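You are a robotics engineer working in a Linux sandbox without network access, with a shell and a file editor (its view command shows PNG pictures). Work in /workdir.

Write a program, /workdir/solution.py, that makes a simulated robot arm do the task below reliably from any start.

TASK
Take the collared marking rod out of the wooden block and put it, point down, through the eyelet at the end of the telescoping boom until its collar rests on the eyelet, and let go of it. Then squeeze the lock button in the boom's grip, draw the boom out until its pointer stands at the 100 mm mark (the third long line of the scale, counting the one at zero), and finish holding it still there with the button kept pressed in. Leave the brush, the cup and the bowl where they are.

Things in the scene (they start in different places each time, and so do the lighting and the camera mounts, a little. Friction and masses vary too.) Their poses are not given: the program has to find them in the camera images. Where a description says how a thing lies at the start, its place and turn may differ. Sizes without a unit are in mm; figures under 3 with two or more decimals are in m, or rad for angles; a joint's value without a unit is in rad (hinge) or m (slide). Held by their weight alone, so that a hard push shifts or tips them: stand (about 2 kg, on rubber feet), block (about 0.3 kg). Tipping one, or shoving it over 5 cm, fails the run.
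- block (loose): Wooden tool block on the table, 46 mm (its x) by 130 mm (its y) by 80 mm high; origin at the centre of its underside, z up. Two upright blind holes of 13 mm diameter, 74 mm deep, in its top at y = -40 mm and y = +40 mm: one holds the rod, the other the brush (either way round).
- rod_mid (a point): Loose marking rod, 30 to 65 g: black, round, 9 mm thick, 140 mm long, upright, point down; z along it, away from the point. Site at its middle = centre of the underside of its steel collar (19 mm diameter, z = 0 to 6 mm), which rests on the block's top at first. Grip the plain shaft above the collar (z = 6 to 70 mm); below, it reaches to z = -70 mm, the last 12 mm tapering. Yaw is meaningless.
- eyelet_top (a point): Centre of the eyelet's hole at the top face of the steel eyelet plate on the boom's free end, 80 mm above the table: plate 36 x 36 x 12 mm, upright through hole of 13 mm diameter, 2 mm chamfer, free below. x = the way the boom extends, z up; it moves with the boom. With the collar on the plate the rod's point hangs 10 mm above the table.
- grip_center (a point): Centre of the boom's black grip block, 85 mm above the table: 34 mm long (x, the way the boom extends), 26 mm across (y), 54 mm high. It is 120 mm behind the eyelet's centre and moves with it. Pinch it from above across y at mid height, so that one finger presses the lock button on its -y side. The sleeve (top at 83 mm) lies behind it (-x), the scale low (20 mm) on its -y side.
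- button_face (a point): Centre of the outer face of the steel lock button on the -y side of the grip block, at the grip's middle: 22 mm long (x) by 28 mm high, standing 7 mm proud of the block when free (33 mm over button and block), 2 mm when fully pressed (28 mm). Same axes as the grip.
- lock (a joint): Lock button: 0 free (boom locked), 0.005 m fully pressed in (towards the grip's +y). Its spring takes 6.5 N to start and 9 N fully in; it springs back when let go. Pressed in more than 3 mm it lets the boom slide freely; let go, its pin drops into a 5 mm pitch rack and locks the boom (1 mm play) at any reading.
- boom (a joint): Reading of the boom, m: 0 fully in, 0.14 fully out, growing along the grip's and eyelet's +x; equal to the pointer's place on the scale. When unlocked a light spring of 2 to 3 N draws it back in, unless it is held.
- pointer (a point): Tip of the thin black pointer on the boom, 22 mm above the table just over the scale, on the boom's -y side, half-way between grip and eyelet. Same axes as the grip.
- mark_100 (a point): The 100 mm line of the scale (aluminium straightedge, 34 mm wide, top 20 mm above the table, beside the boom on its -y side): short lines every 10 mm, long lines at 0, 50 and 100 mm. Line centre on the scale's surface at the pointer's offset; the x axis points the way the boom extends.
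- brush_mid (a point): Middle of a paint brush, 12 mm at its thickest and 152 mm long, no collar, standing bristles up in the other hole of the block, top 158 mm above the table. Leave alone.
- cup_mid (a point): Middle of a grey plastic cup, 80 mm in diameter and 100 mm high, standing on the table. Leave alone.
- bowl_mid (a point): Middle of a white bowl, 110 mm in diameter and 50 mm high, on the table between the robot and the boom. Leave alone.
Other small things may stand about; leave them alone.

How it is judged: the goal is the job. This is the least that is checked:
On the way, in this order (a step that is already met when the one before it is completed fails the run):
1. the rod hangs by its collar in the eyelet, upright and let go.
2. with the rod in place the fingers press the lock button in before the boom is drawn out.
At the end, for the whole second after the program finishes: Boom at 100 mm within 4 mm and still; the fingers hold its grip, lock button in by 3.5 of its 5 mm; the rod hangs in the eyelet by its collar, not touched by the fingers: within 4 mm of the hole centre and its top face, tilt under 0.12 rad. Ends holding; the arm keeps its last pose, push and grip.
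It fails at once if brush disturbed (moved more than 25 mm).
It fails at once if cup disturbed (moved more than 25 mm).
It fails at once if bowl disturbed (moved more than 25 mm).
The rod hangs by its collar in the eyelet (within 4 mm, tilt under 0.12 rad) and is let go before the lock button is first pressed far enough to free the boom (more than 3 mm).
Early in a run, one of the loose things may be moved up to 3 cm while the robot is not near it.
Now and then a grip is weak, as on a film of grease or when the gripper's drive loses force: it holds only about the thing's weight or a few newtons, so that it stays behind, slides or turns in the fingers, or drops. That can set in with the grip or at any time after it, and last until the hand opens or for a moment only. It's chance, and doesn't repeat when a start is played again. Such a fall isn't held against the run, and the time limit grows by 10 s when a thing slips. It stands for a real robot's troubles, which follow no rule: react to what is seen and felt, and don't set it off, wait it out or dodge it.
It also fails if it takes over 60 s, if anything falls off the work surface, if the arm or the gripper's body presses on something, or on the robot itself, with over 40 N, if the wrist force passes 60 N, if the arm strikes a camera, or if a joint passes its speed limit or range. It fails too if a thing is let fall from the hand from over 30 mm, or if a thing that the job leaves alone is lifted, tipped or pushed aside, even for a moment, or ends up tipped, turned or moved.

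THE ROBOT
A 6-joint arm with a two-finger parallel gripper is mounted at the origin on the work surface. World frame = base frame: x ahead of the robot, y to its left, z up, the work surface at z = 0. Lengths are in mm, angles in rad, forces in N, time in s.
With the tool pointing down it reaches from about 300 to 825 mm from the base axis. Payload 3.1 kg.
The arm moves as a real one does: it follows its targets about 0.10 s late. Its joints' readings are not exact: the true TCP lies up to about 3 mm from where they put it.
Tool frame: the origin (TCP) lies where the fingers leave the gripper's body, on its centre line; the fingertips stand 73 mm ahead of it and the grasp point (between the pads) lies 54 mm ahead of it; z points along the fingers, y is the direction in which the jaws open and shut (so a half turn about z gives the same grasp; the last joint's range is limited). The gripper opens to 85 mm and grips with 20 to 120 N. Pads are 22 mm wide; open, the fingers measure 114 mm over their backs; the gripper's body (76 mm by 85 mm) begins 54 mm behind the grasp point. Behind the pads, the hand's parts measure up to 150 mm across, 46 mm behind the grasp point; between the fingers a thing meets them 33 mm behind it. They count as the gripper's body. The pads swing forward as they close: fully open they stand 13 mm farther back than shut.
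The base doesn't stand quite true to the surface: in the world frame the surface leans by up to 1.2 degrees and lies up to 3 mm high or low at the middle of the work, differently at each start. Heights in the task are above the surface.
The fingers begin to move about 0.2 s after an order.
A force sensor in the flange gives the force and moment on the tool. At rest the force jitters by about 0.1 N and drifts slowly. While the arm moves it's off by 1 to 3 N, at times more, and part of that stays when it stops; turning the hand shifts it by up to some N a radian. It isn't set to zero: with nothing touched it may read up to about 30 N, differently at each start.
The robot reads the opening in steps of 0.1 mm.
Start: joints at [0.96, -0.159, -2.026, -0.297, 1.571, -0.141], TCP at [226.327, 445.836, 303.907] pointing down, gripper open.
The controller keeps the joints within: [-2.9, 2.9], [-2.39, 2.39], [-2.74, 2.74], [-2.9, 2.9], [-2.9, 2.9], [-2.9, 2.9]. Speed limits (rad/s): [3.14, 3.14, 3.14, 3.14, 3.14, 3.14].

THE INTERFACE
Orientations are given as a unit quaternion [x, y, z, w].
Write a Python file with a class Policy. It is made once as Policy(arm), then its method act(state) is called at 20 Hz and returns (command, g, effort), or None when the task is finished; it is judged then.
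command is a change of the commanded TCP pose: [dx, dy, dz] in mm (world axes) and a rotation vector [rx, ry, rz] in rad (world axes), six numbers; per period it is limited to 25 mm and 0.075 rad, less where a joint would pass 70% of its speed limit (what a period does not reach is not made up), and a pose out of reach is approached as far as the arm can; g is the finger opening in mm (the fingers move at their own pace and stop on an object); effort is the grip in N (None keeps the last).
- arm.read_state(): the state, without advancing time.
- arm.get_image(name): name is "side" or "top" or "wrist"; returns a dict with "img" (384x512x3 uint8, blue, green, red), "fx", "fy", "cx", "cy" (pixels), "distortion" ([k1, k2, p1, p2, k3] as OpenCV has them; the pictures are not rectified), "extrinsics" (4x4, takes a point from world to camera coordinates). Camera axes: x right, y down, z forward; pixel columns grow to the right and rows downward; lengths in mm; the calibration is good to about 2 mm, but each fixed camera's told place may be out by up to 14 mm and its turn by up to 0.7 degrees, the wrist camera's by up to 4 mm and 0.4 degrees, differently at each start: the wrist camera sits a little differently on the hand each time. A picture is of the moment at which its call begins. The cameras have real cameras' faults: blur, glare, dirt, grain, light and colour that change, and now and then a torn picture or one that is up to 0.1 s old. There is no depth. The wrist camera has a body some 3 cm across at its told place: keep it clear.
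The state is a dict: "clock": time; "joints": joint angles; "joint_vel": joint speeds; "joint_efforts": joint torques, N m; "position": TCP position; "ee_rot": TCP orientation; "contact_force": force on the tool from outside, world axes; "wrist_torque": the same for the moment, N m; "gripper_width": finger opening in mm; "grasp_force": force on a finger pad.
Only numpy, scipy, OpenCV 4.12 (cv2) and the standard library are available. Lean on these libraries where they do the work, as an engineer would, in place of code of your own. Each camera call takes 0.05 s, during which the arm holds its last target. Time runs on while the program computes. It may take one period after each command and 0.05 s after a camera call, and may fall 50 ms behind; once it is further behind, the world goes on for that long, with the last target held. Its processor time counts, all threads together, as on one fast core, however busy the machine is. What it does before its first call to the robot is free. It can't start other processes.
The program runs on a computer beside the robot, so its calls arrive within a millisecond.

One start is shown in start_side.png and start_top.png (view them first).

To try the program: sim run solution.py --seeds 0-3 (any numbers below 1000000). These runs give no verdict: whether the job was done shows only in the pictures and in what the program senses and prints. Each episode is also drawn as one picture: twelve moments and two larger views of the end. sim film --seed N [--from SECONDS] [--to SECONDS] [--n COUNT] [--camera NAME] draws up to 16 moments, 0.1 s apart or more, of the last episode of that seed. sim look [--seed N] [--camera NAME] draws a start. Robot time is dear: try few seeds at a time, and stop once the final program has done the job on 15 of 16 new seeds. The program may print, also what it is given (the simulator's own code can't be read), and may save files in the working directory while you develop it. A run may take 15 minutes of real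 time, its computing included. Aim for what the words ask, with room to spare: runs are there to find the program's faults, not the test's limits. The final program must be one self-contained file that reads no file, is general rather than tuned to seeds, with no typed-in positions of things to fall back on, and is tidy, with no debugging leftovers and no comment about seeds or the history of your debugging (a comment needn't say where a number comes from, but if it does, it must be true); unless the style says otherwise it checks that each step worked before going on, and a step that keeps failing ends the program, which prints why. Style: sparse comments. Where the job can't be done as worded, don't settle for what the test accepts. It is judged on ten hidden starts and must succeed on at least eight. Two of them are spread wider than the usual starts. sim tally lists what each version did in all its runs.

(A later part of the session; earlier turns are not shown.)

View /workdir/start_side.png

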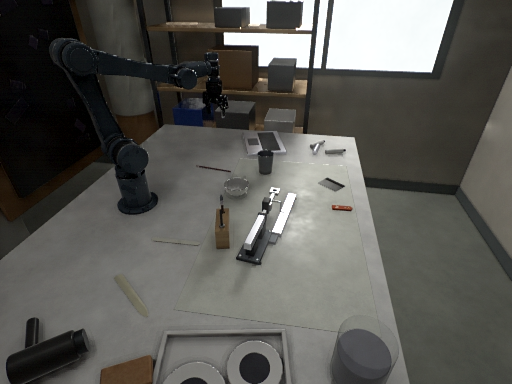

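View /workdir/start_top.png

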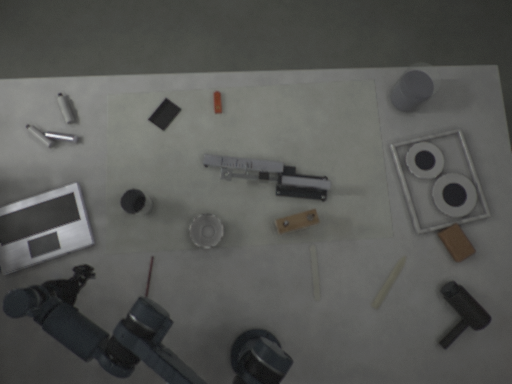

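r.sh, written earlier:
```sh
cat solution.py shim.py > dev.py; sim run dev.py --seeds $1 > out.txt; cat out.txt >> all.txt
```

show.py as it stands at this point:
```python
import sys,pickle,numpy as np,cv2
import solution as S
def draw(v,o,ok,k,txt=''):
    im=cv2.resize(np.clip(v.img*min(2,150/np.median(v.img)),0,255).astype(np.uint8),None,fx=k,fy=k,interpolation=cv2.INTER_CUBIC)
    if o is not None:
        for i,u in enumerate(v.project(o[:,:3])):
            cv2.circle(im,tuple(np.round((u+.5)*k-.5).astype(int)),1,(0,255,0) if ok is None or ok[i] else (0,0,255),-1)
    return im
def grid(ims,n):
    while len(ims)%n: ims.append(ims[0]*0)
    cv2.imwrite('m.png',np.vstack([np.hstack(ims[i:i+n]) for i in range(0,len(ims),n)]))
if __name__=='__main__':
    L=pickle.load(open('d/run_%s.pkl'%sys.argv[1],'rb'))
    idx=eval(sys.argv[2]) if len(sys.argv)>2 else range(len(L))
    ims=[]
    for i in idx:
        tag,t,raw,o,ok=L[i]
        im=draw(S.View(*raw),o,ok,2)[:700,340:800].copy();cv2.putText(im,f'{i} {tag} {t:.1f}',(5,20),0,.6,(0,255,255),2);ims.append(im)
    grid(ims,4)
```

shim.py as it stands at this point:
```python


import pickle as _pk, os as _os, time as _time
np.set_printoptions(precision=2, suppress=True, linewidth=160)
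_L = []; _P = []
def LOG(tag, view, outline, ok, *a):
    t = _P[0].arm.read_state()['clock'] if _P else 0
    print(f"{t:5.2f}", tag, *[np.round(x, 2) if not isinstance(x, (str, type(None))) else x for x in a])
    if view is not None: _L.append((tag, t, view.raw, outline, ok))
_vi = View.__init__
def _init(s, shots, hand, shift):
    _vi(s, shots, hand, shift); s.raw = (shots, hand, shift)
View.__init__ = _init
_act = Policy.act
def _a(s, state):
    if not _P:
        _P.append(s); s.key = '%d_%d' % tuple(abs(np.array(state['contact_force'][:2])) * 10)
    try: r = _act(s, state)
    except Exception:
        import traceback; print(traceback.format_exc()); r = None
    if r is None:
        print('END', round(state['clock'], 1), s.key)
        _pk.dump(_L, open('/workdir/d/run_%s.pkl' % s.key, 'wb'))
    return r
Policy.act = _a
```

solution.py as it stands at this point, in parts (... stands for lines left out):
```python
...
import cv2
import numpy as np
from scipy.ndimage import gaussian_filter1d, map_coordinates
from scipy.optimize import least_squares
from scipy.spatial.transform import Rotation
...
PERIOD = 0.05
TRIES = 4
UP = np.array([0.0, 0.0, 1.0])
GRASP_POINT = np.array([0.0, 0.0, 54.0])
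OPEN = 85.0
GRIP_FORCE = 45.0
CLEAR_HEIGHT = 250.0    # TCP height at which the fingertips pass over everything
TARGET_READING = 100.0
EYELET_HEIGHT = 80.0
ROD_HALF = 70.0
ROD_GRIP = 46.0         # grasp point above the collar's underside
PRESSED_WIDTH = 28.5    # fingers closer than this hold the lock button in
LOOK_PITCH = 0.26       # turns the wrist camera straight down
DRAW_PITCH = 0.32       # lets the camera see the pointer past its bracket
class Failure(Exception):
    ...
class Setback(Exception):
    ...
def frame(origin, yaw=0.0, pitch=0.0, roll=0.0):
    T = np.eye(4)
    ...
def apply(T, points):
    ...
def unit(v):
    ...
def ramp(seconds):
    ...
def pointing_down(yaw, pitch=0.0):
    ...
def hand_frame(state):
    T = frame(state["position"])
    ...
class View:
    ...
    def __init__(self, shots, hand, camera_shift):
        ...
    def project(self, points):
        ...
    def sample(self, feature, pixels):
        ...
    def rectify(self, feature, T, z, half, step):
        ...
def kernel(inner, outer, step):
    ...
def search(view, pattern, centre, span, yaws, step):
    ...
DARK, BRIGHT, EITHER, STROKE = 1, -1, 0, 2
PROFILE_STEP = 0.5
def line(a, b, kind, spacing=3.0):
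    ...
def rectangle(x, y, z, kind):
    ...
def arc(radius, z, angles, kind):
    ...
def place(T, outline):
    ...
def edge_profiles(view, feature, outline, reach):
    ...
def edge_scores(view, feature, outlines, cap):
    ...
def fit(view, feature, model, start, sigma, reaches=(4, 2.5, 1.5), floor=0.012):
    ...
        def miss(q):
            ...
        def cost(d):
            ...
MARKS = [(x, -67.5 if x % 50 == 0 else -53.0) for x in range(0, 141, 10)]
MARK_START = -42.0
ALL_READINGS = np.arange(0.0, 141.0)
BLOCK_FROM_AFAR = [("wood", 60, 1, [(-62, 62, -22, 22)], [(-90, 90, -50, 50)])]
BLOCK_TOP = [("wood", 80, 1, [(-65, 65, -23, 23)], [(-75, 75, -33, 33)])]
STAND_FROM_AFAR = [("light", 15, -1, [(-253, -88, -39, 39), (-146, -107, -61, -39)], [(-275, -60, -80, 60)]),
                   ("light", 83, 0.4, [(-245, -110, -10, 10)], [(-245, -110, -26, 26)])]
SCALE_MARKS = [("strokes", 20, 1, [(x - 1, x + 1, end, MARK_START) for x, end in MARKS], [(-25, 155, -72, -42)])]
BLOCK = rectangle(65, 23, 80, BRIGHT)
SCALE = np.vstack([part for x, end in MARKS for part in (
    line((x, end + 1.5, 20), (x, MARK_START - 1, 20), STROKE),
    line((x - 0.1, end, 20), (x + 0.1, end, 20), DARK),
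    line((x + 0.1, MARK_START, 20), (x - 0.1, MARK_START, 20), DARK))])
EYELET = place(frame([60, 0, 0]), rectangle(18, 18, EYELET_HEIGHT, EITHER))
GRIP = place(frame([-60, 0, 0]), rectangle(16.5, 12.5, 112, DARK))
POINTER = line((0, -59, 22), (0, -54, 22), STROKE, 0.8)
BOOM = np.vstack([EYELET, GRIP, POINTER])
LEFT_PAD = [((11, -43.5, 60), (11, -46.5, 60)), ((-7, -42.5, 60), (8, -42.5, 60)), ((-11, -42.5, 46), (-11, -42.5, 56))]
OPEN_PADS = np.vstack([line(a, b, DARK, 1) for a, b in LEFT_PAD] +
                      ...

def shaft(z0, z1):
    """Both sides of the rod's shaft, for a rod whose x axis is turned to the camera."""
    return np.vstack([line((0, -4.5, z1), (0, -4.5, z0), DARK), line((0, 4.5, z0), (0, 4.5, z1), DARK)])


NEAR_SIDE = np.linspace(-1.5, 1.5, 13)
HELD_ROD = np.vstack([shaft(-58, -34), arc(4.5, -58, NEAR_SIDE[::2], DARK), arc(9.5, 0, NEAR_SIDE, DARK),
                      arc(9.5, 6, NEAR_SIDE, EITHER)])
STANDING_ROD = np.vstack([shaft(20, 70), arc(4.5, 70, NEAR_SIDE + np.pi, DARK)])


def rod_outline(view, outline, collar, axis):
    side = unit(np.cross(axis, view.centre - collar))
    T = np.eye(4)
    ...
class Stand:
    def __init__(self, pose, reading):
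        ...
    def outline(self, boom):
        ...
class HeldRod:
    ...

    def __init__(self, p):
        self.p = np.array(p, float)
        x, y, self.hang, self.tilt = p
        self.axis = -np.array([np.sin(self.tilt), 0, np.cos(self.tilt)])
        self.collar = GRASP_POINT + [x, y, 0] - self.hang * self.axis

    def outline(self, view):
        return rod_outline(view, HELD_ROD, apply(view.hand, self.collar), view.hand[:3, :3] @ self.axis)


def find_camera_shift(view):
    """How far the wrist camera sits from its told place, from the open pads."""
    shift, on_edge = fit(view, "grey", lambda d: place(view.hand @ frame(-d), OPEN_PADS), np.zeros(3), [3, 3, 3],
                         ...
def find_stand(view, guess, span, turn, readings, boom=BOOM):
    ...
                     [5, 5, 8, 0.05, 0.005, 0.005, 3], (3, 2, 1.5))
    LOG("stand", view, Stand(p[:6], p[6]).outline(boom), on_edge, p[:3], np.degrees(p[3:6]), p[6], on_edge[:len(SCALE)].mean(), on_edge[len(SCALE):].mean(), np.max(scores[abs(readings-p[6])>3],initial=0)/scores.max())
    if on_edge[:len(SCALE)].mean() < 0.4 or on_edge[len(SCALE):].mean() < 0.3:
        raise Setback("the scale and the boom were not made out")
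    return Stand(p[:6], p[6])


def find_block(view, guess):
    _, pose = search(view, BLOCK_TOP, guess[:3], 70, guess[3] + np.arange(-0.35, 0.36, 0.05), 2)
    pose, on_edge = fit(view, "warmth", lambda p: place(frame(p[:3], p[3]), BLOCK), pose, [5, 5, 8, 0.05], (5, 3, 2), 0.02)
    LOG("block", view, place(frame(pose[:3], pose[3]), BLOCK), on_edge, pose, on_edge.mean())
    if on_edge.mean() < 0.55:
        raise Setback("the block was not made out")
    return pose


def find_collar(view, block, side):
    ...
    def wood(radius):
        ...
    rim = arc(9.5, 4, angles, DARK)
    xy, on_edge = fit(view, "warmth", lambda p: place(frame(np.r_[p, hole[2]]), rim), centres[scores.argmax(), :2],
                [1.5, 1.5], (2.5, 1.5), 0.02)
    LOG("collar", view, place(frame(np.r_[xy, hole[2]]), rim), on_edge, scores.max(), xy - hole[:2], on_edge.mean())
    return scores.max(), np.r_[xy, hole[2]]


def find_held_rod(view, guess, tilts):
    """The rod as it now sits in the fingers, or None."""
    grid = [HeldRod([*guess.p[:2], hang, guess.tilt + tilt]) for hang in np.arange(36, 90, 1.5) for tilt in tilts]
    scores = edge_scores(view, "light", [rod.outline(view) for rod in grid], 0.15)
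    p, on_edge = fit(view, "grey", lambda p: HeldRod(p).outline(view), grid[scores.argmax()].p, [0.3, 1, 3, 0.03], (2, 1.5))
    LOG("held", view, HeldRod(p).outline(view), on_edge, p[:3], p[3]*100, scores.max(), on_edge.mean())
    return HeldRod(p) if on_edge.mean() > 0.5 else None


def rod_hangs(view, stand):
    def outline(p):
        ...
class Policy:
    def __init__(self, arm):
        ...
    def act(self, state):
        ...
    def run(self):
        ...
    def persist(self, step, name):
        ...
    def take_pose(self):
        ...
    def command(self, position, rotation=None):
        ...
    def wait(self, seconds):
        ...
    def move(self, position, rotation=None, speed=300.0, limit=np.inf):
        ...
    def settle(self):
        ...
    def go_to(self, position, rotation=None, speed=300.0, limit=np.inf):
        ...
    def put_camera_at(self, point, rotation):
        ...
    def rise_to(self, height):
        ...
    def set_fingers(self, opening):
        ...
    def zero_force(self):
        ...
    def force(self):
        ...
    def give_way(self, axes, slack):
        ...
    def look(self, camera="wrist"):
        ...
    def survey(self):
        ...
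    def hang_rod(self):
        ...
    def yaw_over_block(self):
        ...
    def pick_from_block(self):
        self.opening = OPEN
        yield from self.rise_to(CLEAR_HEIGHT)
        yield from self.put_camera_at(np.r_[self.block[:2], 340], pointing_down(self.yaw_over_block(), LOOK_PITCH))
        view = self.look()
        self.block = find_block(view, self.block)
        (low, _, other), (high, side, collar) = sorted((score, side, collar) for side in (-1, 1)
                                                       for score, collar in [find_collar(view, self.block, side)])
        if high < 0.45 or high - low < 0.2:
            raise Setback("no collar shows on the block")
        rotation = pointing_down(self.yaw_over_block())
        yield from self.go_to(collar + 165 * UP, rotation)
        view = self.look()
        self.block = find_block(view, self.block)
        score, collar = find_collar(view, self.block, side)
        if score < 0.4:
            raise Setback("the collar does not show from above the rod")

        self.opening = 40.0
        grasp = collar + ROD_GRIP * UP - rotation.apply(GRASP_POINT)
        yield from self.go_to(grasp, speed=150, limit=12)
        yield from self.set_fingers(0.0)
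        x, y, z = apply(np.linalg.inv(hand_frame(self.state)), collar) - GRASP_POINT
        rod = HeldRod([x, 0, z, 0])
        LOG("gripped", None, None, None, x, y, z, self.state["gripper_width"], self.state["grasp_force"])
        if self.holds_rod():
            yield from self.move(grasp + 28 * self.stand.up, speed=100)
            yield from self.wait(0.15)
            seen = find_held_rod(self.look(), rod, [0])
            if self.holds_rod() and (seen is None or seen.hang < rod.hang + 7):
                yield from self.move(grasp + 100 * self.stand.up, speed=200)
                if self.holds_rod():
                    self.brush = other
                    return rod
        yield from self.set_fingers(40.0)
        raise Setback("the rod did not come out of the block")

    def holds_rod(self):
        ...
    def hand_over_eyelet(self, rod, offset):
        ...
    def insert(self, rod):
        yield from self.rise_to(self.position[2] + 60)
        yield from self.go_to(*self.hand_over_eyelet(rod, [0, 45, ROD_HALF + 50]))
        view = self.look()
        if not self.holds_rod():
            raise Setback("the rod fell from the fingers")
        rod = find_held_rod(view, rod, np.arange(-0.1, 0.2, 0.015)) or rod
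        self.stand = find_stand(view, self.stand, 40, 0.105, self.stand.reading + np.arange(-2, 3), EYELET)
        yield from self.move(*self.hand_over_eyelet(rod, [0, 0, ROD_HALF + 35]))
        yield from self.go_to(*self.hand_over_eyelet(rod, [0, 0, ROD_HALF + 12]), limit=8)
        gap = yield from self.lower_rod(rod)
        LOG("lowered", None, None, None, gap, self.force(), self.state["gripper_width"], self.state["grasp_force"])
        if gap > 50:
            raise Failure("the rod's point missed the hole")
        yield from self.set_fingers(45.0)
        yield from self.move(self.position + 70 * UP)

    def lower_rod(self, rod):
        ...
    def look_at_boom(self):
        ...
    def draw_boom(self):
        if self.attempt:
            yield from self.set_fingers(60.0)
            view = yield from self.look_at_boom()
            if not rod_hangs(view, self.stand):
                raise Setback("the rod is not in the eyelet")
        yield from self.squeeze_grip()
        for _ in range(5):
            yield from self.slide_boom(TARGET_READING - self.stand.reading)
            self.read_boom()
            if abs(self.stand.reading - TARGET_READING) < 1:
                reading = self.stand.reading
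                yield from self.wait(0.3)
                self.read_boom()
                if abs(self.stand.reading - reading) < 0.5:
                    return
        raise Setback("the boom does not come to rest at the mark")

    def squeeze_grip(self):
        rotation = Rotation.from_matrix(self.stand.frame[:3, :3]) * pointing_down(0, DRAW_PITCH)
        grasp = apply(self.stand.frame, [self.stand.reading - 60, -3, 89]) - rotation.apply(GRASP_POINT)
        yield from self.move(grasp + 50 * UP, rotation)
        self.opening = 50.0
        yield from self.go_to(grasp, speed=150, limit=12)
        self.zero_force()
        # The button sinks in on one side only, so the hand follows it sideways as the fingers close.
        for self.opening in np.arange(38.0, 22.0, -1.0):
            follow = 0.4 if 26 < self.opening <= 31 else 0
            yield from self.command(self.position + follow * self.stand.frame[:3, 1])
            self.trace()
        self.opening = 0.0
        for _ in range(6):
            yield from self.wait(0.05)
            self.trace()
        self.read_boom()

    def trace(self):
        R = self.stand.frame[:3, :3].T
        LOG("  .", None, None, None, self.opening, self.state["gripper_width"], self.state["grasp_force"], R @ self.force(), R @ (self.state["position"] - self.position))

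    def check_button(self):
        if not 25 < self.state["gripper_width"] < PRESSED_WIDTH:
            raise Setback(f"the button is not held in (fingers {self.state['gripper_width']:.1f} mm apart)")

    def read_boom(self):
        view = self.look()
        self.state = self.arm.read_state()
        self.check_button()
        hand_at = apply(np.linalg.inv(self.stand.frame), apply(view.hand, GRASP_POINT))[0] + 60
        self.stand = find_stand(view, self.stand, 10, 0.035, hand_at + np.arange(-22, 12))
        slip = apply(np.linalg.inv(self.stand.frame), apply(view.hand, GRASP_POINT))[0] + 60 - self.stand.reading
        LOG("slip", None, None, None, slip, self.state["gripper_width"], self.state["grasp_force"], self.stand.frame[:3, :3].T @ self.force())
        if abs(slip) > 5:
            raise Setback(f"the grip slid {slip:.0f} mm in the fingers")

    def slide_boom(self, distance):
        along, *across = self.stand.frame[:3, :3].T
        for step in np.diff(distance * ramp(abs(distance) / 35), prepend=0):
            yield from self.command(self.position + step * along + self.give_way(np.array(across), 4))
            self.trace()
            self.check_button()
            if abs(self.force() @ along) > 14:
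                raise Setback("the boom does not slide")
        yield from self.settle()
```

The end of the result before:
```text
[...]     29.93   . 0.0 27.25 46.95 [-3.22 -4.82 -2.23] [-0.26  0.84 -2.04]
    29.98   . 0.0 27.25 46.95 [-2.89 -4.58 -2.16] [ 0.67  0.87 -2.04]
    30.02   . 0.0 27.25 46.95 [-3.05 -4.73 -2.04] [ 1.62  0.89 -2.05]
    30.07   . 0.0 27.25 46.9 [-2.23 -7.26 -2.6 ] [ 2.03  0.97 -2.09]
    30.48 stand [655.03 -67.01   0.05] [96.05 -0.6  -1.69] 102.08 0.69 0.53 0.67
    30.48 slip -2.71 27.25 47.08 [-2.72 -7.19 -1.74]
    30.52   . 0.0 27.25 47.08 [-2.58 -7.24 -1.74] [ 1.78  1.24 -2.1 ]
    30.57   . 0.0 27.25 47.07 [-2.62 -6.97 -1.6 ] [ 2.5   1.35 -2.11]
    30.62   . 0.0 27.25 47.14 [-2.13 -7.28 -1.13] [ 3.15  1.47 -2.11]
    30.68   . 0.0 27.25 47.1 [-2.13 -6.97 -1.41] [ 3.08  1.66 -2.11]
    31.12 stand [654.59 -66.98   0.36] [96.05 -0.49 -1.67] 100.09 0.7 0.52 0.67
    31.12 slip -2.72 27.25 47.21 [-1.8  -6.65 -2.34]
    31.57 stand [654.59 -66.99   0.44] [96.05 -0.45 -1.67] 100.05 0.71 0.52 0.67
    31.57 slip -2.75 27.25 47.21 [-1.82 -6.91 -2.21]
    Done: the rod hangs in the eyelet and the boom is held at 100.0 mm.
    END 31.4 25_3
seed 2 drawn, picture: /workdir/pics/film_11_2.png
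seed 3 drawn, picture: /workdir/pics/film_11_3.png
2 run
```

```bash
cd /workdir; cat > show2.py <<'E'
from show import *
import glob
tags=sys.argv[1].split(',');x0,x1,y0,y1,k=eval(sys.argv[2]);ims=[]
for key in sys.argv[3:]:
    for i,(tag,t,raw,o,ok) in enumerate(pickle.load(open('d/run_%s.pkl'%key,'rb'))):
        if tag in tags:
            im=draw(S.View(*raw),o,ok,k)[y0*k:y1*k,x0*k:x1*k].copy();cv2.putText(im,f'{key} {i} {t:.1f}',(5,20),0,.6,(0,255,255),2);ims.append(im)
grid(ims,min(len(ims),1900//ims[0].shape[1]))
E
python3 show2.py held 240,315,170,260,6 2_15 25_3
```

View /workdir/m.png

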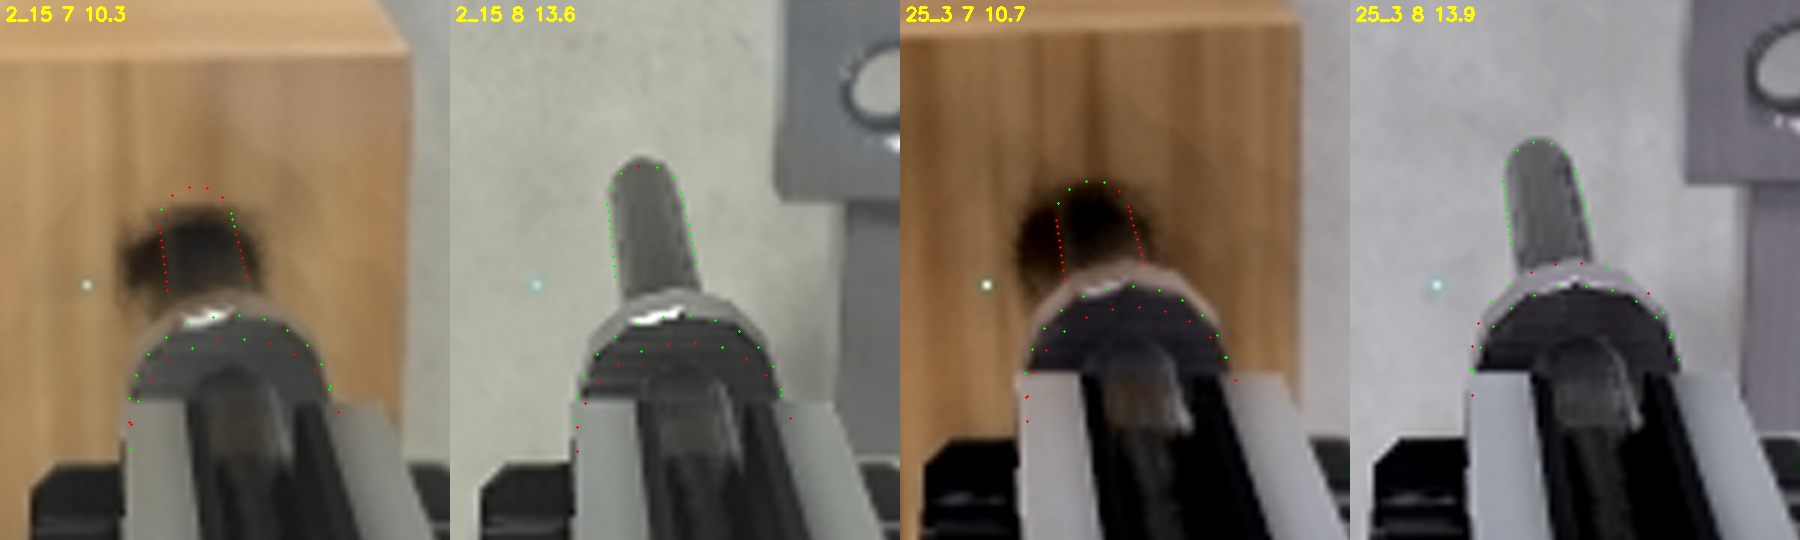

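```bash
cd /workdir; python3 - <<'E'
s=open('solution.py').read()
def rep(a,b):
    global s
    assert s.count(a)==1,a
    s=s.replace(a,b)
rep('''HELD_ROD = np.vstack([shaft(-58, -34), arc(4.5, -58, NEAR_SIDE[::2], DARK), arc(9.5, 0, NEAR_SIDE, DARK),
                      arc(9.5, 6, NEAR_SIDE, EITHER)])''','''HELD_COLLAR = np.vstack([arc(9.5, 0, NEAR_SIDE * 0.7, EITHER), arc(9.5, 6, NEAR_SIDE * 0.8, DARK)])
HELD_ROD = np.vstack([HELD_COLLAR, shaft(-58, -34), arc(4.5, -58, NEAR_SIDE, DARK)])''')
rep('''    def outline(self, view):
        return rod_outline(view, HELD_ROD,''','''    def outline(self, view, part):
        return rod_outline(view, part,''')
rep("def find_held_rod(view, guess, tilts):","def find_held_rod(view, guess, part, tilts):")
rep("[rod.outline(view) for rod in grid], 0.15)","[rod.outline(view, part) for rod in grid], 0.2)")
rep("lambda p: HeldRod(p).outline(view), grid","lambda p: HeldRod(p).outline(view, part), grid")
rep('LOG("held", view, HeldRod(p).outline(view)','LOG("held", view, HeldRod(p).outline(view, part)')
rep("find_held_rod(self.look(), rod, [0])","find_held_rod(self.look(), rod, HELD_COLLAR, [0])")
rep("find_held_rod(view, rod, np.arange","find_held_rod(view, rod, HELD_ROD, np.arange")
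a=s.index("        for _ in range(5):\n            yield from self.slide_boom");b=s.index("    def trace(self)")
s=s[:a]+'''        for _ in range(5):
            if abs(self.stand.reading - TARGET_READING) > 1.2:
                yield from self.slide_boom(TARGET_READING - self.stand.reading)
                self.read_boom()
            else:
                reading = self.stand.reading
                yield from self.hold_grip(0.5)
                self.read_boom()
                if abs(self.stand.reading - reading) < 0.4:
                    return
        raise Setback("the boom does not come to rest at the mark")

    def squeeze_grip(self):
        rotation = Rotation.from_matrix(self.stand.frame[:3, :3]) * pointing_down(0, DRAW_PITCH)
        grasp = apply(self.stand.frame, [self.stand.reading - 60, -2.5, 89]) - rotation.apply(GRASP_POINT)
        yield from self.move(grasp + 50 * UP, rotation)
        self.opening = 42.0
        yield from self.go_to(grasp, speed=150, limit=12)
        self.zero_force()
        self.felt = np.zeros(3)
        for self.opening in np.arange(36.0, 25.0, -0.6):
            yield from self.follow_grip(0)
        self.opening = 0.0
        yield from self.hold_grip(0.6)
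        self.read_boom()

    def follow_grip(self, advance):
        """Advances along the boom. Across it the hand yields to the force, leaning lightly down on the stand."""
        axes = self.stand.frame[:3, :3]
        self.felt += 0.5 * (self.force() @ axes - self.felt)
        lead = (self.position - self.state["position"]) @ axes
        lead[0] += advance
        lead[1:] = 0.15 * (self.felt[1:] - np.clip(self.felt[1:], [-1.5, 2], [1.5, 5]))
        yield from self.command(self.state["position"] + axes @ lead)
        self.trace()

    def hold_grip(self, seconds):
        for _ in range(round(seconds / PERIOD)):
            yield from self.follow_grip(0)

'''+s[b:]
a=s.index("    def slide_boom")
s=s[:a]+'''    def slide_boom(self, distance):
        """Friction makes the arm trail its target, so the target runs ahead until the hand itself has arrived."""
        along = self.stand.frame[:3, 0]
        goal, sense, speed = self.state["position"] @ along + distance, np.sign(distance), 0.0
        while (left := sense * (goal - self.state["position"] @ along)) > 0.3:
            speed = min(speed + 5, 40, 4 + 1.5 * left)
            yield from self.follow_grip(sense * speed * PERIOD)
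            self.check_button()
            if abs(self.felt[0]) > 12 or abs((self.position - self.state["position"]) @ along) > 25:
                raise Setback("the boom does not slide")
        yield from self.follow_grip(goal - self.position @ along)
        yield from self.hold_grip(0.4)
'''
rep('''R @ (self.state["position"] - self.position))''','''R @ (self.state["position"] - self.position), self.state["position"] @ R[0], R @ self.state["wrist_torque"], np.degrees(R @ (Rotation.from_quat(self.state["ee_rot"]) * self.rotation.inv()).as_rotvec()), self.state["joint_efforts"])''')
open('solution.py','w').write(s)
E
sed -i 's/linewidth=160/linewidth=260/' shim.py; bash r.sh 2; cat out.txt
```

```text
seed 2: ran (33.28 s, 0.38 s of it while the program computed)
  peaks (forces smoothed over 0.04 s; joint_speed as a share of its limit): {'wrist_N': 2.34, 'joint_speed': 0.24}
  printed:
     4.07 shift [ 2.62 -0.65  0.15] 0.89
     4.38 stand [653.33  70.49   2.15] [80.32 -0.5  -0.2 ] 54.49 0.98 0.82 0.9
     6.28 block [480.17 -32.33  -2.48   1.3 ] 0.98
     6.28 collar 0.12 [ 2.88 -2.57] 0.46
     6.28 collar 0.87 [0.02 0.81] 1.0
     7.78 block [479.36 -33.81  -4.82   1.3 ] 0.85
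     7.78 collar 0.89 [-0.23 -0.64] 1.0
     9.68 gripped 0.11 -0.3 46.15 7.62 44.49
    10.43 held [ 0.12 -1.01 71.95] 0.41 0.17 0.62
    11.0 s, hanging the rod in the eyelet: the rod did not come out of the block
    13.08 block [479.05 -32.25  -2.36   1.32] 1.0
    13.08 collar 0.12 [ 2.37 -3.41] 0.46
    13.08 collar 0.87 [1.48 0.56] 1.0
    14.48 block [478.38 -33.27  -4.36   1.32] 0.86
    14.48 collar 0.9 [ 0.9  -1.04] 1.0
    16.43 gripped 0.18 -0.32 46.16 7.62 44.52
    17.18 held [ 0.21  0.41 69.73] 0.98 0.17 0.58
    17.8 s, hanging the rod in the eyelet: the rod did not come out of the block
    19.88 block [478.59 -32.1   -2.4    1.33] 1.0
    19.88 collar 0.13 [ 3.18 -2.62] 0.42
    19.88 collar 0.87 [1.21 0.58] 1.0
    21.33 block [477.96 -33.33  -4.76   1.33] 0.86
    21.33 collar 0.9 [ 1.   -1.14] 1.0
    23.28 gripped 0.21 -0.3 46.13 7.62 44.23
    24.03 held [ 0.23 -1.1  72.39] -0.06 0.17 0.65
    24.6 s, hanging the rod in the eyelet: the rod did not come out of the block
    26.73 block [478.26 -31.94  -2.25   1.34] 1.0
    26.73 collar 0.14 [ 3.18 -2.26] 0.42
    26.73 collar 0.88 [1.41 0.42] 1.0
    28.68 block [477.63 -33.3   -4.78   1.34] 0.84
    28.68 collar 0.9 [ 0.9  -0.93] 1.0
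    30.63 gripped 0.08 -0.3 46.13 7.62 44.51
    31.38 held [ 0.12  0.48 71.53] 0.17 0.17 0.58
    32.0 s, hanging the rod in the eyelet: the rod did not come out of the block
    Gave up: hanging the rod in the eyelet failed 4 times; last, the rod did not come out of the block
    END 32.0 2_15
seed 2 drawn, picture: /workdir/pics/film_12_2.png
1 run
```

```bash
cd /workdir; python3 - <<'E'
s=open('solution.py').read()
def rep(a,b):
    global s
    assert s.count(a)==1,a
    s=s.replace(a,b)
rep("def find_held_rod(view, guess, part, tilts):","def find_held_rod(view, guess, part, slides, tilts):")
rep("grid = [HeldRod([*guess.p[:2], hang, guess.tilt + tilt]) for hang in np.arange(36, 90, 1.5) for tilt in tilts]","grid = [HeldRod(guess.p + [0, 0, slide, tilt]) for slide in slides for tilt in tilts]")
rep("find_held_rod(self.look(), rod, HELD_COLLAR, [0])","find_held_rod(self.look(), rod, HELD_COLLAR, np.arange(-5, 6), [0])")
rep("rod, HELD_ROD, np.arange","rod, HELD_ROD, np.arange(-6, 44, 1.5), np.arange")
rep("(seen is None or seen.hang < rod.hang + 7)","seen")
rep('''                    return rod
        yield''','''                    return rod
        yield from self.move(grasp + 2 * UP, speed=60)
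        yield''')
rep("def find_block(view, guess):","def find_block(view, guess, height_error):")
rep("pose, [5, 5, 8, 0.05], (5, 3, 2)","pose, [5, 5, height_error, 0.05], (5, 3, 2)")
rep('''self.block = find_block(view, self.block)
        (low''','''self.block = find_block(view, self.block, 8)
        (low''')
rep("find_block(view, self.block)\n","find_block(view, self.block, 0.1)\n")
open('solution.py','w').write(s)
E
bash r.sh 2; cat out.txt
```

```text
seed 2: ran (30.31 s, 0.76 s of it while the program computed)
  peaks (forces smoothed over 0.04 s; joint_speed as a share of its limit): {'wrist_N': 21.63, 'joint_speed': 0.24}
  printed:
     3.91 shift [ 2.62 -0.65  0.15] 0.89
     4.14 stand [653.26  70.56   2.19] [80.26 -0.52 -0.16] 54.44 0.98 0.84 0.9
     6.04 block [480.09 -32.32  -2.6    1.3 ] 0.97
     6.04 collar 0.11 [ 3.18 -2.25] 0.33
     6.04 collar 0.87 [-0.07  0.5 ] 0.96
     7.54 block [479.61 -32.49  -2.66   1.3 ] 0.85
     7.54 collar 0.88 [-0.4  -1.31] 1.0
     9.44 gripped 0.16 -0.32 46.16 7.62 44.53
    10.19 held [ 0.17  0.12 43.84] 1.25 0.16 0.81
    13.58 held [ 0.12  0.21 43.55] 1.89 0.19 0.96
    13.64 stand [652.27  70.38   0.81] [80.13 -0.74 -0.25] 52.92 0.86 0.58 0.79
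    18.59 lowered 1.24 [-0.93 -0.11  5.68] 7.62 44.99
    22.18 stand [653.13  70.57   1.26] [80.2  -0.68 -0.49] 54.58 0.99 0.91 0.92
    22.18 hangs [-1.9  -1.45] 0.83
    23.77   . 36.0 42.0 0.0 [ 0.17 -0.27  0.14] [-0.2   0.01  0.27] 158.1 [ 0.1   0.19 -0.04] [-0.01 -0.05 -0.03] [ -3.58 -18.53   9.66  -7.18   0.96  -0.88]
    23.82   . 35.4 42.0 0.0 [ 0.03 -0.11  0.22] [-0.17 -0.01  0.33] 158.12 [ 0.08  0.18 -0.02] [-0.01 -0.05 -0.03] [ -3.6  -17.02  10.59  -7.1    0.94  -0.86]
    23.88   . 34.8 42.0 0.0 [-0.14 -0.17  0.64] [-0.19  0.    0.23] 158.1 [ 0.11  0.19 -0.03] [-0.01 -0.05 -0.03] [ -3.58 -18.32  10.94  -7.04   0.93  -0.88]
    23.93   . 34.2 42.0 0.0 [0.19 0.   0.07] [-0.19  0.06 -0.02] 158.1 [ 0.11  0.2  -0.03] [ 0.01 -0.05 -0.03] [ -3.54 -18.6   11.27  -6.95   0.92  -0.89]
    23.98   . 33.6 36.75 0.0 [ 0.51 -0.25  0.01] [-0.19  0.03  0.09] 158.1 [ 0.12  0.2  -0.04] [ 0.03 -0.05 -0.03] [ -3.54 -18.65  11.37  -6.99   0.89  -0.84]
    24.02   . 33.0 35.5 0.19 [ 0.76 -0.33  0.55] [-0.2  -0.02  0.18] 158.09 [ 0.04  0.16 -0.04] [ 0.04 -0.05 -0.03] [ -3.48 -18.39  11.25  -7.34   0.9   -0.89]
    24.07   . 32.4 34.88 1.22 [ 0.76 -2.75  0.83] [-0.22 -0.15  0.3 ] 158.07 [-0.27  0.14 -0.12] [-0.   -0.05 -0.03] [ -3.44 -18.2   11.18  -6.75   0.89  -0.86]
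    24.12   . 31.8 34.25 2.07 [ 1.28 -4.63  0.67] [-0.24 -0.15  0.28] 158.05 [-0.55  0.09 -0.19] [-0.04 -0.06 -0.03] [ -3.41 -18.18  11.53  -6.39   0.86  -0.86]
    24.18   . 31.2 33.62 2.22 [ 1.12 -5.19  1.02] [-0.22  0.16  0.26] 158.07 [-0.61  0.08 -0.22] [-0.06 -0.06 -0.03] [ -3.43 -17.56  12.87  -6.     0.85  -0.87]
    24.23   . 30.6 33.12 2.59 [ 0.98 -5.26  2.58] [-0.22  0.31  0.23] 158.07 [-0.63  0.04 -0.19] [-0.07 -0.07 -0.03] [ -3.39 -16.88  15.01  -5.34   0.81  -0.84]
    24.27   . 30.0 32.5 6.6 [ 0.25 -3.05  5.38] [-0.22  0.47  0.07] 158.07 [-0.05 -0.07 -0.05] [-0.09 -0.08  0.01] [ -3.38 -15.93  17.01  -4.52   0.8   -0.81]
    24.32   . 29.4 32.0 7.75 [-0.63  0.7   7.54] [-0.29  0.39  0.02] 158.0 [ 0.57 -0.05  0.14] [-0.08 -0.08  0.01] [ -3.35 -15.63  18.06  -3.9    0.77  -0.77]
    24.38   . 28.8 31.5 11.11 [-2.45  6.52 11.31] [-0.23  0.09 -0.05] 158.06 [ 1.79 -0.03  0.53] [-0.07 -0.1   0.01] [ -3.3  -17.36  17.26  -3.74   0.8   -0.77]
    24.43   . 28.2 30.88 12.56 [-2.16  9.25 11.8 ] [ 0.38  0.01 -0.5 ] 158.67 [2.24 0.03 0.7 ] [-0.04 -0.27  0.03] [ -3.26 -20.5   15.62  -3.68   0.79  -0.78]
    24.48   . 27.6 30.38 14.36 [-2.39 11.46 12.26] [ 0.62 -0.56 -0.69] 158.91 [2.7  0.04 0.86] [-0.04 -0.3   0.05] [ -3.22 -24.79  13.6   -3.42   0.76  -0.76]
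    24.52   . 27.0 29.75 14.22 [-2.55 11.44 12.51] [ 0.7  -1.08 -0.93] 158.99 [2.65 0.02 0.83] [-0.02 -0.39  0.03] [ -3.13 -29.54  10.32  -3.44   0.77  -0.76]
    24.57   . 26.4 29.12 14.29 [-1.7  10.07 12.18] [ 1.2  -1.22 -1.  ] 159.49 [2.48 0.06 0.73] [-0.02 -0.47  0.06] [ -3.09 -32.63   7.78  -3.54   0.79  -0.75]
    24.62   . 25.8 28.62 15.82 [-2.18 13.4  15.92] [ 1.26 -1.08 -1.07] 159.55 [ 3.   -0.09  0.91] [ 0.   -0.53  0.05] [ -3.08 -33.62   8.41  -3.58   0.57  -0.72]
    24.68   . 25.2 28.0 15.15 [-1.82 11.12 14.19] [ 1.27 -1.45 -1.3 ] 159.56 [ 2.58 -0.1   0.75] [ 0.   -0.54  0.04] [ -3.06 -32.99   7.85  -3.55   0.48  -0.71]
    24.73   . 0.0 27.62 26.94 [-1.3   8.77 12.42] [ 1.17 -1.33 -1.29] 159.46 [2.02 0.12 0.55] [ 0.01 -0.51 -0.01] [ -3.02 -33.41   7.7   -3.55   0.49  -0.72]
    24.77   . 0.0 27.25 42.82 [-1.41  8.61 11.8 ] [ 0.83 -1.24 -1.14] 159.12 [1.81 0.12 0.5 ] [-0.   -0.42 -0.03] [ -3.02 -32.94   7.52  -3.54   0.51  -0.7 ]
    24.82   . 0.0 27.25 43.59 [-1.66  8.36 12.03] [ 0.79 -1.16 -1.14] 159.08 [1.73 0.11 0.47] [-0.   -0.41 -0.03] [ -3.06 -33.31   7.42  -3.51   0.47  -0.67]
    24.88   . 0.0 27.25 43.62 [-1.5   8.22 12.34] [ 0.79 -1.1  -1.09] 159.08 [1.75 0.05 0.48] [-0.   -0.41 -0.03] [ -3.04 -32.68   7.75  -3.52   0.49  -0.72]
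    24.93   . 0.0 27.25 43.61 [-1.63  8.13 12.23] [ 0.79 -1.06 -1.09] 159.08 [1.74 0.09 0.48] [-0.   -0.41 -0.03] [ -3.07 -32.15   8.02  -3.48   0.48  -0.72]
    24.98   . 0.0 27.25 43.6 [-1.74  8.16 12.27] [ 0.8  -1.03 -1.09] 159.09 [1.74 0.08 0.49] [-0.   -0.41 -0.03] [ -3.07 -31.93   8.33  -3.49   0.5   -0.7 ]
    25.02   . 0.0 27.25 43.61 [-1.56  8.27 11.95] [ 0.79 -1.01 -1.1 ] 159.08 [1.73 0.06 0.47] [-0.   -0.41 -0.03] [ -3.05 -31.81   8.49  -3.44   0.49  -0.68]
    25.07   . 0.0 27.25 43.61 [-1.6   8.23 12.07] [ 0.79 -1.02 -1.06] 159.08 [1.75 0.05 0.46] [-0.   -0.41 -0.03] [ -3.1  -31.74   8.54  -3.43   0.47  -0.7 ]
    25.12   . 0.0 27.25 43.61 [-1.41  8.07 12.07] [ 0.79 -1.01 -1.06] 159.08 [1.74 0.08 0.47] [-0.   -0.41 -0.03] [ -3.06 -31.64   8.54  -3.45   0.46  -0.71]
    25.18   . 0.0 27.25 43.6 [-1.64  8.34 11.72] [ 0.8  -1.   -1.06] 159.09 [1.74 0.08 0.48] [-0.   -0.41 -0.03] [ -3.05 -31.66   8.6   -3.46   0.5   -0.71]
    25.23   . 0.0 27.25 43.61 [-1.44  8.46 11.9 ] [ 0.79 -1.01 -1.04] 159.09 [1.75 0.08 0.49] [-0.   -0.41 -0.03] [ -3.08 -31.59   8.64  -3.43   0.49  -0.71]
    25.27   . 0.0 27.25 43.61 [-1.59  8.3  12.15] [ 0.78 -1.03 -1.04] 159.07 [1.76 0.07 0.48] [-0.   -0.41 -0.03] [ -3.09 -31.57   8.54  -3.52   0.51  -0.69]
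    25.51 stand [653.79  70.72   1.5 ] [79.83 -0.98 -0.43] 56.39 0.87 0.62 0.76
    25.51 slip -0.43 27.25 43.61 [-1.7   8.31 11.96]
    25.56   . 0.0 27.25 43.61 [-1.84  8.24 12.1 ] [ 0.55 -1.02 -1.04] 163.88 [1.74 0.07 0.46] [ 0.   -0.41 -0.03] [ -2.78 -31.49   8.51  -3.58   0.51  -0.71]
    25.61   . 0.0 27.25 43.61 [-1.57  8.37 11.98] [ 0.04 -1.03 -1.04] 163.87 [1.75 0.08 0.47] [ 0.   -0.41 -0.03] [ -1.8  -30.96   8.78  -3.65   0.48  -0.58]
    25.66   . 0.0 27.25 43.61 [-1.61  8.23 12.25] [-0.71 -1.03 -1.04] 163.86 [1.74 0.08 0.48] [-0.   -0.41 -0.03] [ -0.1  -30.13   9.3   -3.83   0.46  -0.36]
    25.71   . 0.0 27.25 43.61 [-1.6   8.31 12.09] [-1.71 -1.01 -1.08] 163.87 [1.75 0.09 0.48] [ 0.   -0.41 -0.03] [  2.19 -28.9   10.15  -4.08   0.47   0.02]
    25.76   . 0.0 27.25 43.61 [-1.66  8.19 12.04] [-2.96 -1.02 -1.06] 163.87 [1.76 0.09 0.47] [-0.   -0.41 -0.03] [  3.61 -27.32  11.23  -4.44   0.45   0.57]
    25.81   . 0.0 27.25 43.62 [-2.6   7.99 12.57] [-4.35 -0.98 -1.06] 163.98 [1.73 0.07 0.49] [-0.   -0.33 -0.03] [  4.36 -25.27  12.52  -4.94   0.44   0.87]
    25.86   . 0.0 27.25 43.49 [-2.41  4.43 10.66] [-5.56 -0.91 -1.1 ] 164.51 [1.07 0.03 0.35] [ 0.01 -0.29 -0.06] [  4.36 -22.94  14.19  -5.51   0.4    0.97]
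    25.91   . 0.0 27.25 43.48 [-2.46  2.11  9.65] [-7.19 -0.66 -0.94] 164.88 [ 0.64 -0.01  0.19] [ 0.   -0.21 -0.05] [  4.34 -19.69  16.32  -6.2    0.38   0.98]
    25.96   . 0.0 27.25 43.55 [-2.2   3.44  9.99] [-9.1  -0.41 -0.82] 164.98 [ 0.93 -0.05  0.38] [-0.   -0.21 -0.1 ] [  4.35 -14.81  19.48  -5.99   0.34   1.04]
    26.01   . 0.0 27.25 43.87 [-2.56  6.1  11.41] [-11.06  -0.39  -0.8 ] 165.01 [ 1.42 -0.04  0.72] [ 0.02 -0.22 -0.22] [  4.34 -13.33  21.33  -6.27   0.31   1.26]
    26.06   . 0.0 27.25 44.46 [-2.6   9.86 12.71] [-12.27  -0.63  -0.89] 165.8 [2.05 0.01 1.07] [ 0.06 -0.32 -0.32] [  4.37 -13.29  21.96  -6.75   0.26   1.41]
    26.11   . 0.0 27.25 44.17 [-3.67  7.36 10.98] [-12.36  -0.82  -1.01] 167.71 [1.61 0.07 0.93] [ 0.06 -0.29 -0.31] [  3.87 -13.72  21.62  -6.6    0.24   1.41]
    26.16   . 0.0 27.25 43.6 [-3.24  4.67  8.6 ] [-12.02  -0.76  -0.93] 170.06 [0.98 0.03 0.65] [ 0.04 -0.19 -0.27] [  3.78 -14.51  21.16  -6.31   0.18   1.34]
    26.21   . 0.0 27.25 43.71 [-2.44  3.78  8.41] [-11.95  -0.62  -0.74] 172.12 [ 0.89 -0.04  0.62] [ 0.02 -0.16 -0.26] [  3.91 -14.67  21.12  -6.27   0.15   1.32]
    26.26   . 0.0 27.25 43.91 [-3.51  6.28  9.23] [-12.03  -0.52  -0.65] 174.04 [ 1.27 -0.06  0.72] [ 0.03 -0.17 -0.27] [  4.31 -14.17  21.28  -6.4    0.06   1.36]
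    26.31   . 0.0 27.25 44.13 [-3.39  7.    8.95] [-11.8   -0.62  -0.66] 176.28 [ 1.42 -0.03  0.75] [ 0.04 -0.22 -0.26] [  3.84 -14.1   21.32  -6.43   0.03   1.32]
    26.36   . 0.0 27.25 44.15 [-2.57  6.83  9.96] [-11.61  -0.7   -0.62] 178.47 [1.4  0.02 0.76] [ 0.04 -0.24 -0.25] [  3.79 -13.99  21.3   -6.43  -0.     1.29]
    26.41   . 0.0 27.25 44.11 [-2.58  6.51 10.04] [-11.52  -0.73  -0.68] 180.55 [1.35 0.04 0.72] [ 0.03 -0.25 -0.25] [  3.79 -14.08  21.21  -6.41  -0.06   1.29]
    26.46   . 0.0 27.25 44.07 [-3.02  5.5   9.34] [-11.52  -0.72  -0.73] 182.56 [1.31 0.07 0.7 ] [ 0.03 -0.25 -0.25] [  3.93 -14.21  21.26  -6.39  -0.08   1.29]
    26.51   . 0.0 27.25 44.11 [-3.12  5.82  9.25] [-11.55  -0.66  -0.69] 184.53 [1.28 0.07 0.69] [ 0.04 -0.26 -0.25] [  3.99 -14.25  21.32  -6.36  -0.18   1.28]
    26.56   . 0.0 27.25 44.22 [-3.99  6.46  9.65] [-11.45  -0.66  -0.66] 186.55 [1.35 0.05 0.7 ] [ 0.04 -0.26 -0.25] [  3.85 -14.21  21.36  -6.4   -0.2    1.29]
    26.61   . 0.0 27.25 44.3 [-3.4   6.73 10.08] [-11.18  -0.69  -0.69] 188.58 [1.41 0.06 0.71] [ 0.04 -0.27 -0.24] [  3.78 -14.17  21.37  -6.42  -0.28   1.27]
    26.66   . 0.0 27.25 44.25 [-3.06  6.44 10.  ] [-10.79  -0.73  -0.71] 190.59 [1.3  0.08 0.68] [ 0.04 -0.27 -0.23] [  3.78 -14.34  21.31  -6.39  -0.34   1.27]
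    26.71   . 0.0 27.25 44.18 [-3.42  5.72  9.31] [-10.43  -0.71  -0.75] 192.43 [1.2  0.09 0.63] [ 0.04 -0.26 -0.22] [  3.78 -14.48  21.24  -6.36  -0.37   1.28]
    26.76   . 0.0 27.25 44.16 [-3.63  5.34  9.3 ] [-10.11  -0.66  -0.71] 194.07 [1.15 0.07 0.61] [ 0.04 -0.25 -0.22] [  3.76 -14.52  21.24  -6.35  -0.43   1.25]
    26.81   . 0.0 27.25 44.27 [-3.23  6.7  10.63] [-9.84 -0.63 -0.67] 195.54 [1.26 0.1  0.66] [ 0.05 -0.26 -0.22] [  3.81 -14.41  21.29  -6.4   -0.46   1.23]
    26.86   . 0.0 27.25 44.35 [-3.39  6.98 10.84] [-9.57 -0.71 -0.75] 196.91 [1.32 0.08 0.69] [ 0.05 -0.27 -0.22] [  3.75 -14.37  21.32  -6.39  -0.53   1.24]
    26.91   . 0.0 27.25 44.24 [-2.92  5.73  9.75] [-9.27 -0.73 -0.83] 198.2 [1.16 0.1  0.63] [ 0.05 -0.27 -0.21] [  3.77 -14.65  21.26  -6.36  -0.56   1.24]
    26.96   . 0.0 27.25 44.17 [-2.8   5.76  8.9 ] [-9.12 -0.68 -0.76] 199.25 [1.14 0.08 0.6 ] [ 0.05 -0.24 -0.21] [  3.8  -14.63  21.28  -6.36  -0.57   1.25]
    27.01   . 0.0 27.25 44.24 [-2.69  6.05  9.22] [-8.99 -0.68 -0.66] 200.19 [1.19 0.07 0.63] [ 0.05 -0.25 -0.21] [  3.97 -14.58  21.32  -6.37  -0.61   1.24]
    27.06   . 0.0 27.25 44.32 [-3.    6.19  9.86] [-8.78 -0.67 -0.66] 201.15 [1.3  0.07 0.66] [ 0.05 -0.26 -0.21] [  3.78 -14.46  21.3   -6.36  -0.62   1.23]
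    27.11   . 0.0 27.25 44.35 [-2.95  6.62  9.73] [-8.57 -0.69 -0.7 ] 202.04 [1.3  0.06 0.63] [ 0.05 -0.26 -0.2 ] [  3.74 -14.43  21.27  -6.37  -0.65   1.24]
    27.16   . 0.0 27.25 44.3 [-2.56  5.55  9.43] [-8.35 -0.7  -0.71] 202.86 [1.23 0.09 0.62] [ 0.05 -0.26 -0.2 ] [  3.75 -14.53  21.24  -6.33  -0.68   1.22]
    27.21   . 0.0 27.25 44.27 [-2.66  5.48  9.29] [-8.21 -0.66 -0.68] 203.55 [1.21 0.12 0.59] [ 0.05 -0.26 -0.2 ] [  3.8  -14.58  21.26  -6.34  -0.67   1.21]
    27.26   . 0.0 27.25 44.34 [-2.71  6.45  9.94] [-8.11 -0.64 -0.65] 204.14 [1.27 0.07 0.62] [ 0.05 -0.27 -0.2 ] [  3.87 -14.51  21.31  -6.35  -0.72   1.23]
    27.31   . 0.0 27.25 44.38 [-2.74  6.7  10.3 ] [-7.97 -0.69 -0.72] 204.73 [1.3  0.09 0.61] [ 0.05 -0.27 -0.2 ] [  3.76 -14.48  21.28  -6.33  -0.74   1.2 ]
    27.36   . 0.0 27.25 44.33 [-2.39  6.46  9.05] [-7.86 -0.71 -0.75] 205.25 [1.23 0.1  0.59] [ 0.05 -0.27 -0.2 ] [  3.77 -14.58  21.27  -6.35  -0.76   1.19]
    27.41   . 0.0 27.25 44.29 [-3.08  5.98  9.64] [-7.81 -0.73 -0.67] 205.66 [1.17 0.1  0.59] [ 0.05 -0.27 -0.2 ] [  3.89 -14.68  21.24  -6.35  -0.78   1.2 ]
    27.46   . 0.0 27.25 44.27 [-3.39  5.95  9.55] [-7.77 -0.7  -0.69] 206.04 [1.16 0.11 0.6 ] [ 0.05 -0.27 -0.2 ] [  3.91 -14.6   21.24  -6.32  -0.79   1.22]
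    27.51   . 0.0 27.25 44.28 [-3.01  6.33  9.9 ] [-7.69 -0.68 -0.68] 206.43 [1.18 0.11 0.61] [ 0.05 -0.27 -0.2 ] [  3.82 -14.6   21.24  -6.34  -0.78   1.2 ]
    27.56   . 0.0 27.25 44.32 [-3.65  6.16  9.67] [-7.63 -0.71 -0.71] 206.77 [1.23 0.09 0.63] [ 0.05 -0.27 -0.2 ] [  3.82 -14.58  21.26  -6.34  -0.79   1.2 ]
    27.61   . 0.0 27.25 44.32 [-3.38  6.01  9.73] [-7.57 -0.7  -0.71] 207.08 [1.21 0.12 0.59] [ 0.05 -0.27 -0.2 ] [  3.84 -14.63  21.26  -6.33  -0.8    1.19]
    27.66   . 0.0 27.25 44.33 [-2.99  5.81  9.98] [-7.53 -0.69 -0.7 ] 207.35 [1.21 0.12 0.62] [ 0.05 -0.27 -0.2 ] [  3.86 -14.63  21.29  -6.34  -0.84   1.21]
    27.71   . 0.0 27.25 44.25 [-2.47  4.9   9.49] [ 0.11 -0.65 -0.73] 207.59 [1.07 0.12 0.55] [ 0.05 -0.27 -0.19] [ -3.06 -19.04  18.71  -6.    -0.8    0.81]
    27.76   . 0.0 27.25 44.15 [-1.8   4.74  9.27] [ 0.11 -0.6  -0.69] 207.59 [1.02 0.02 0.52] [ 0.05 -0.28 -0.18] [ -4.27 -27.83  12.56  -4.88  -0.71  -0.89]
    27.81   . 0.0 27.25 44.09 [-2.2   4.8   9.32] [ 0.13 -0.52 -0.68] 207.61 [1.13 0.06 0.3 ] [ 0.   -0.28 -0.03] [ -4.23 -27.62  11.59  -4.35  -0.63  -0.9 ]
    27.86   . 0.0 27.25 44.09 [-1.77  4.8   9.26] [ 0.13 -0.52 -0.66] 207.61 [1.15 0.03 0.25] [-0.01 -0.29 -0.  ] [ -4.27 -26.72  11.66  -4.15  -0.58  -0.99]
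    27.91   . 0.0 27.25 44.09 [-1.88  5.13  9.8 ] [ 0.13 -0.5  -0.65] 207.61 [1.14 0.04 0.26] [-0.   -0.29 -0.  ] [ -4.29 -26.26  11.69  -4.09  -0.6   -0.96]
    27.96   . 0.0 27.25 44.09 [-1.86  4.96  9.17] [ 0.13 -0.52 -0.7 ] 207.61 [1.13 0.05 0.25] [-0.   -0.29 -0.  ] [ -4.18 -26.19  11.72  -4.05  -0.58  -0.97]
    28.01   . 0.0 27.25 44.09 [-1.87  4.92  9.33] [ 0.13 -0.53 -0.65] 207.61 [1.16 0.03 0.26] [-0.   -0.29 -0.  ] [ -4.05 -26.24  11.65  -4.04  -0.6   -0.98]
    28.06   . 0.0 27.25 44.09 [-1.92  5.1   9.28] [ 0.13 -0.52 -0.64] 207.61 [1.16 0.04 0.26] [-0.   -0.29 -0.  ] [ -4.   -26.07  11.65  -4.07  -0.6   -0.96]
    28.11   . 0.0 27.25 44.09 [-1.93  5.06  9.5 ] [ 0.14 -0.53 -0.65] 207.62 [1.13 0.02 0.25] [-0.   -0.29 -0.  ] [ -3.95 -26.09  11.64  -4.09  -0.58  -0.97]
    28.31 stand [653.23  70.95   1.21] [79.78 -1.05 -0.54] 99.99 0.63 0.53 0.69
    28.31 slip -0.41 27.25 44.09 [-1.87  5.    9.43]
    28.36   . 0.0 27.25 44.09 [-1.87  5.1   9.19] [ 0.14 -0.53 -0.64] 208.33 [1.15 0.04 0.24] [-0.   -0.29 -0.  ] [ -3.96 -26.14  11.6   -4.09  -0.6   -0.96]
    28.41   . 0.0 27.25 44.09 [-1.82  4.95  9.4 ] [ 0.13 -0.53 -0.65] 208.32 [1.15 0.04 0.26] [-0.   -0.29 -0.  ] [ -3.96 -26.09  11.59  -4.12  -0.6   -0.97]
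    28.46   . 0.0 27.25 44.09 [-1.9   4.88  9.34] [ 0.13 -0.52 -0.65] 208.32 [1.16 0.04 0.25] [-0.   -0.29 -0.  ] [ -3.95 -26.1   11.59  -4.11  -0.61  -0.95]
    28.51   . 0.0 27.25 44.09 [-2.12  4.9   9.18] [ 0.14 -0.52 -0.64] 208.33 [1.15 0.04 0.24] [-0.   -0.29 -0.  ] [ -3.96 -26.06  11.62  -4.09  -0.61  -0.96]
    28.56   . 0.0 27.25 44.09 [-1.82  4.95  9.44] [ 0.13 -0.51 -0.65] 208.32 [1.14 0.03 0.22] [-0.   -0.29 -0.  ] [ -3.95 -26.04  11.67  -4.13  -0.59  -0.96]
    28.61   . 0.0 27.25 44.09 [-1.82  4.92  9.39] [ 0.13 -0.51 -0.66] 208.32 [1.16 0.04 0.26] [-0.   -0.29 -0.  ] [ -3.96 -26.    11.66  -4.07  -0.61  -0.95]
    28.66   . 0.0 27.25 44.09 [-2.08  4.76  9.33] [ 0.13 -0.52 -0.65] 208.32 [1.14 0.05 0.24] [-0.   -0.29 -0.  ] [ -3.95 -26.06  11.65  -4.1   -0.59  -0.97]
    28.71   . 0.0 27.25 44.09 [-2.2   4.91  9.48] [ 0.13 -0.5  -0.65] 208.32 [1.16 0.03 0.24] [-0.   -0.29 -0.  ] [ -3.97 -26.03  11.65  -4.1   -0.6   -0.99]
    28.76   . 0.0 27.25 44.09 [-1.68  4.94  9.37] [ 0.13 -0.51 -0.66] 208.32 [1.14 0.03 0.25] [-0.   -0.29 -0.  ] [ -3.95 -26.02  11.69  -4.1   -0.59  -0.97]
    28.81   . 0.0 27.25 44.1 [-1.95  4.7   9.45] [ 0.13 -0.51 -0.65] 208.32 [1.15 0.05 0.24] [-0.   -0.29 -0.  ] [ -3.95 -26.06  11.71  -4.08  -0.58  -0.99]
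    28.96 stand [653.25  70.93   1.19] [79.79 -1.05 -0.57] 100.0 0.64 0.52 0.69
    28.96 slip -0.42 27.25 44.1 [-1.99  4.97  9.51]
    Done: the rod hangs in the eyelet and the boom is held at 100.0 mm.
    END 28.8 2_15
seed 2 drawn, picture: /workdir/pics/film_13_2.png
1 run
```

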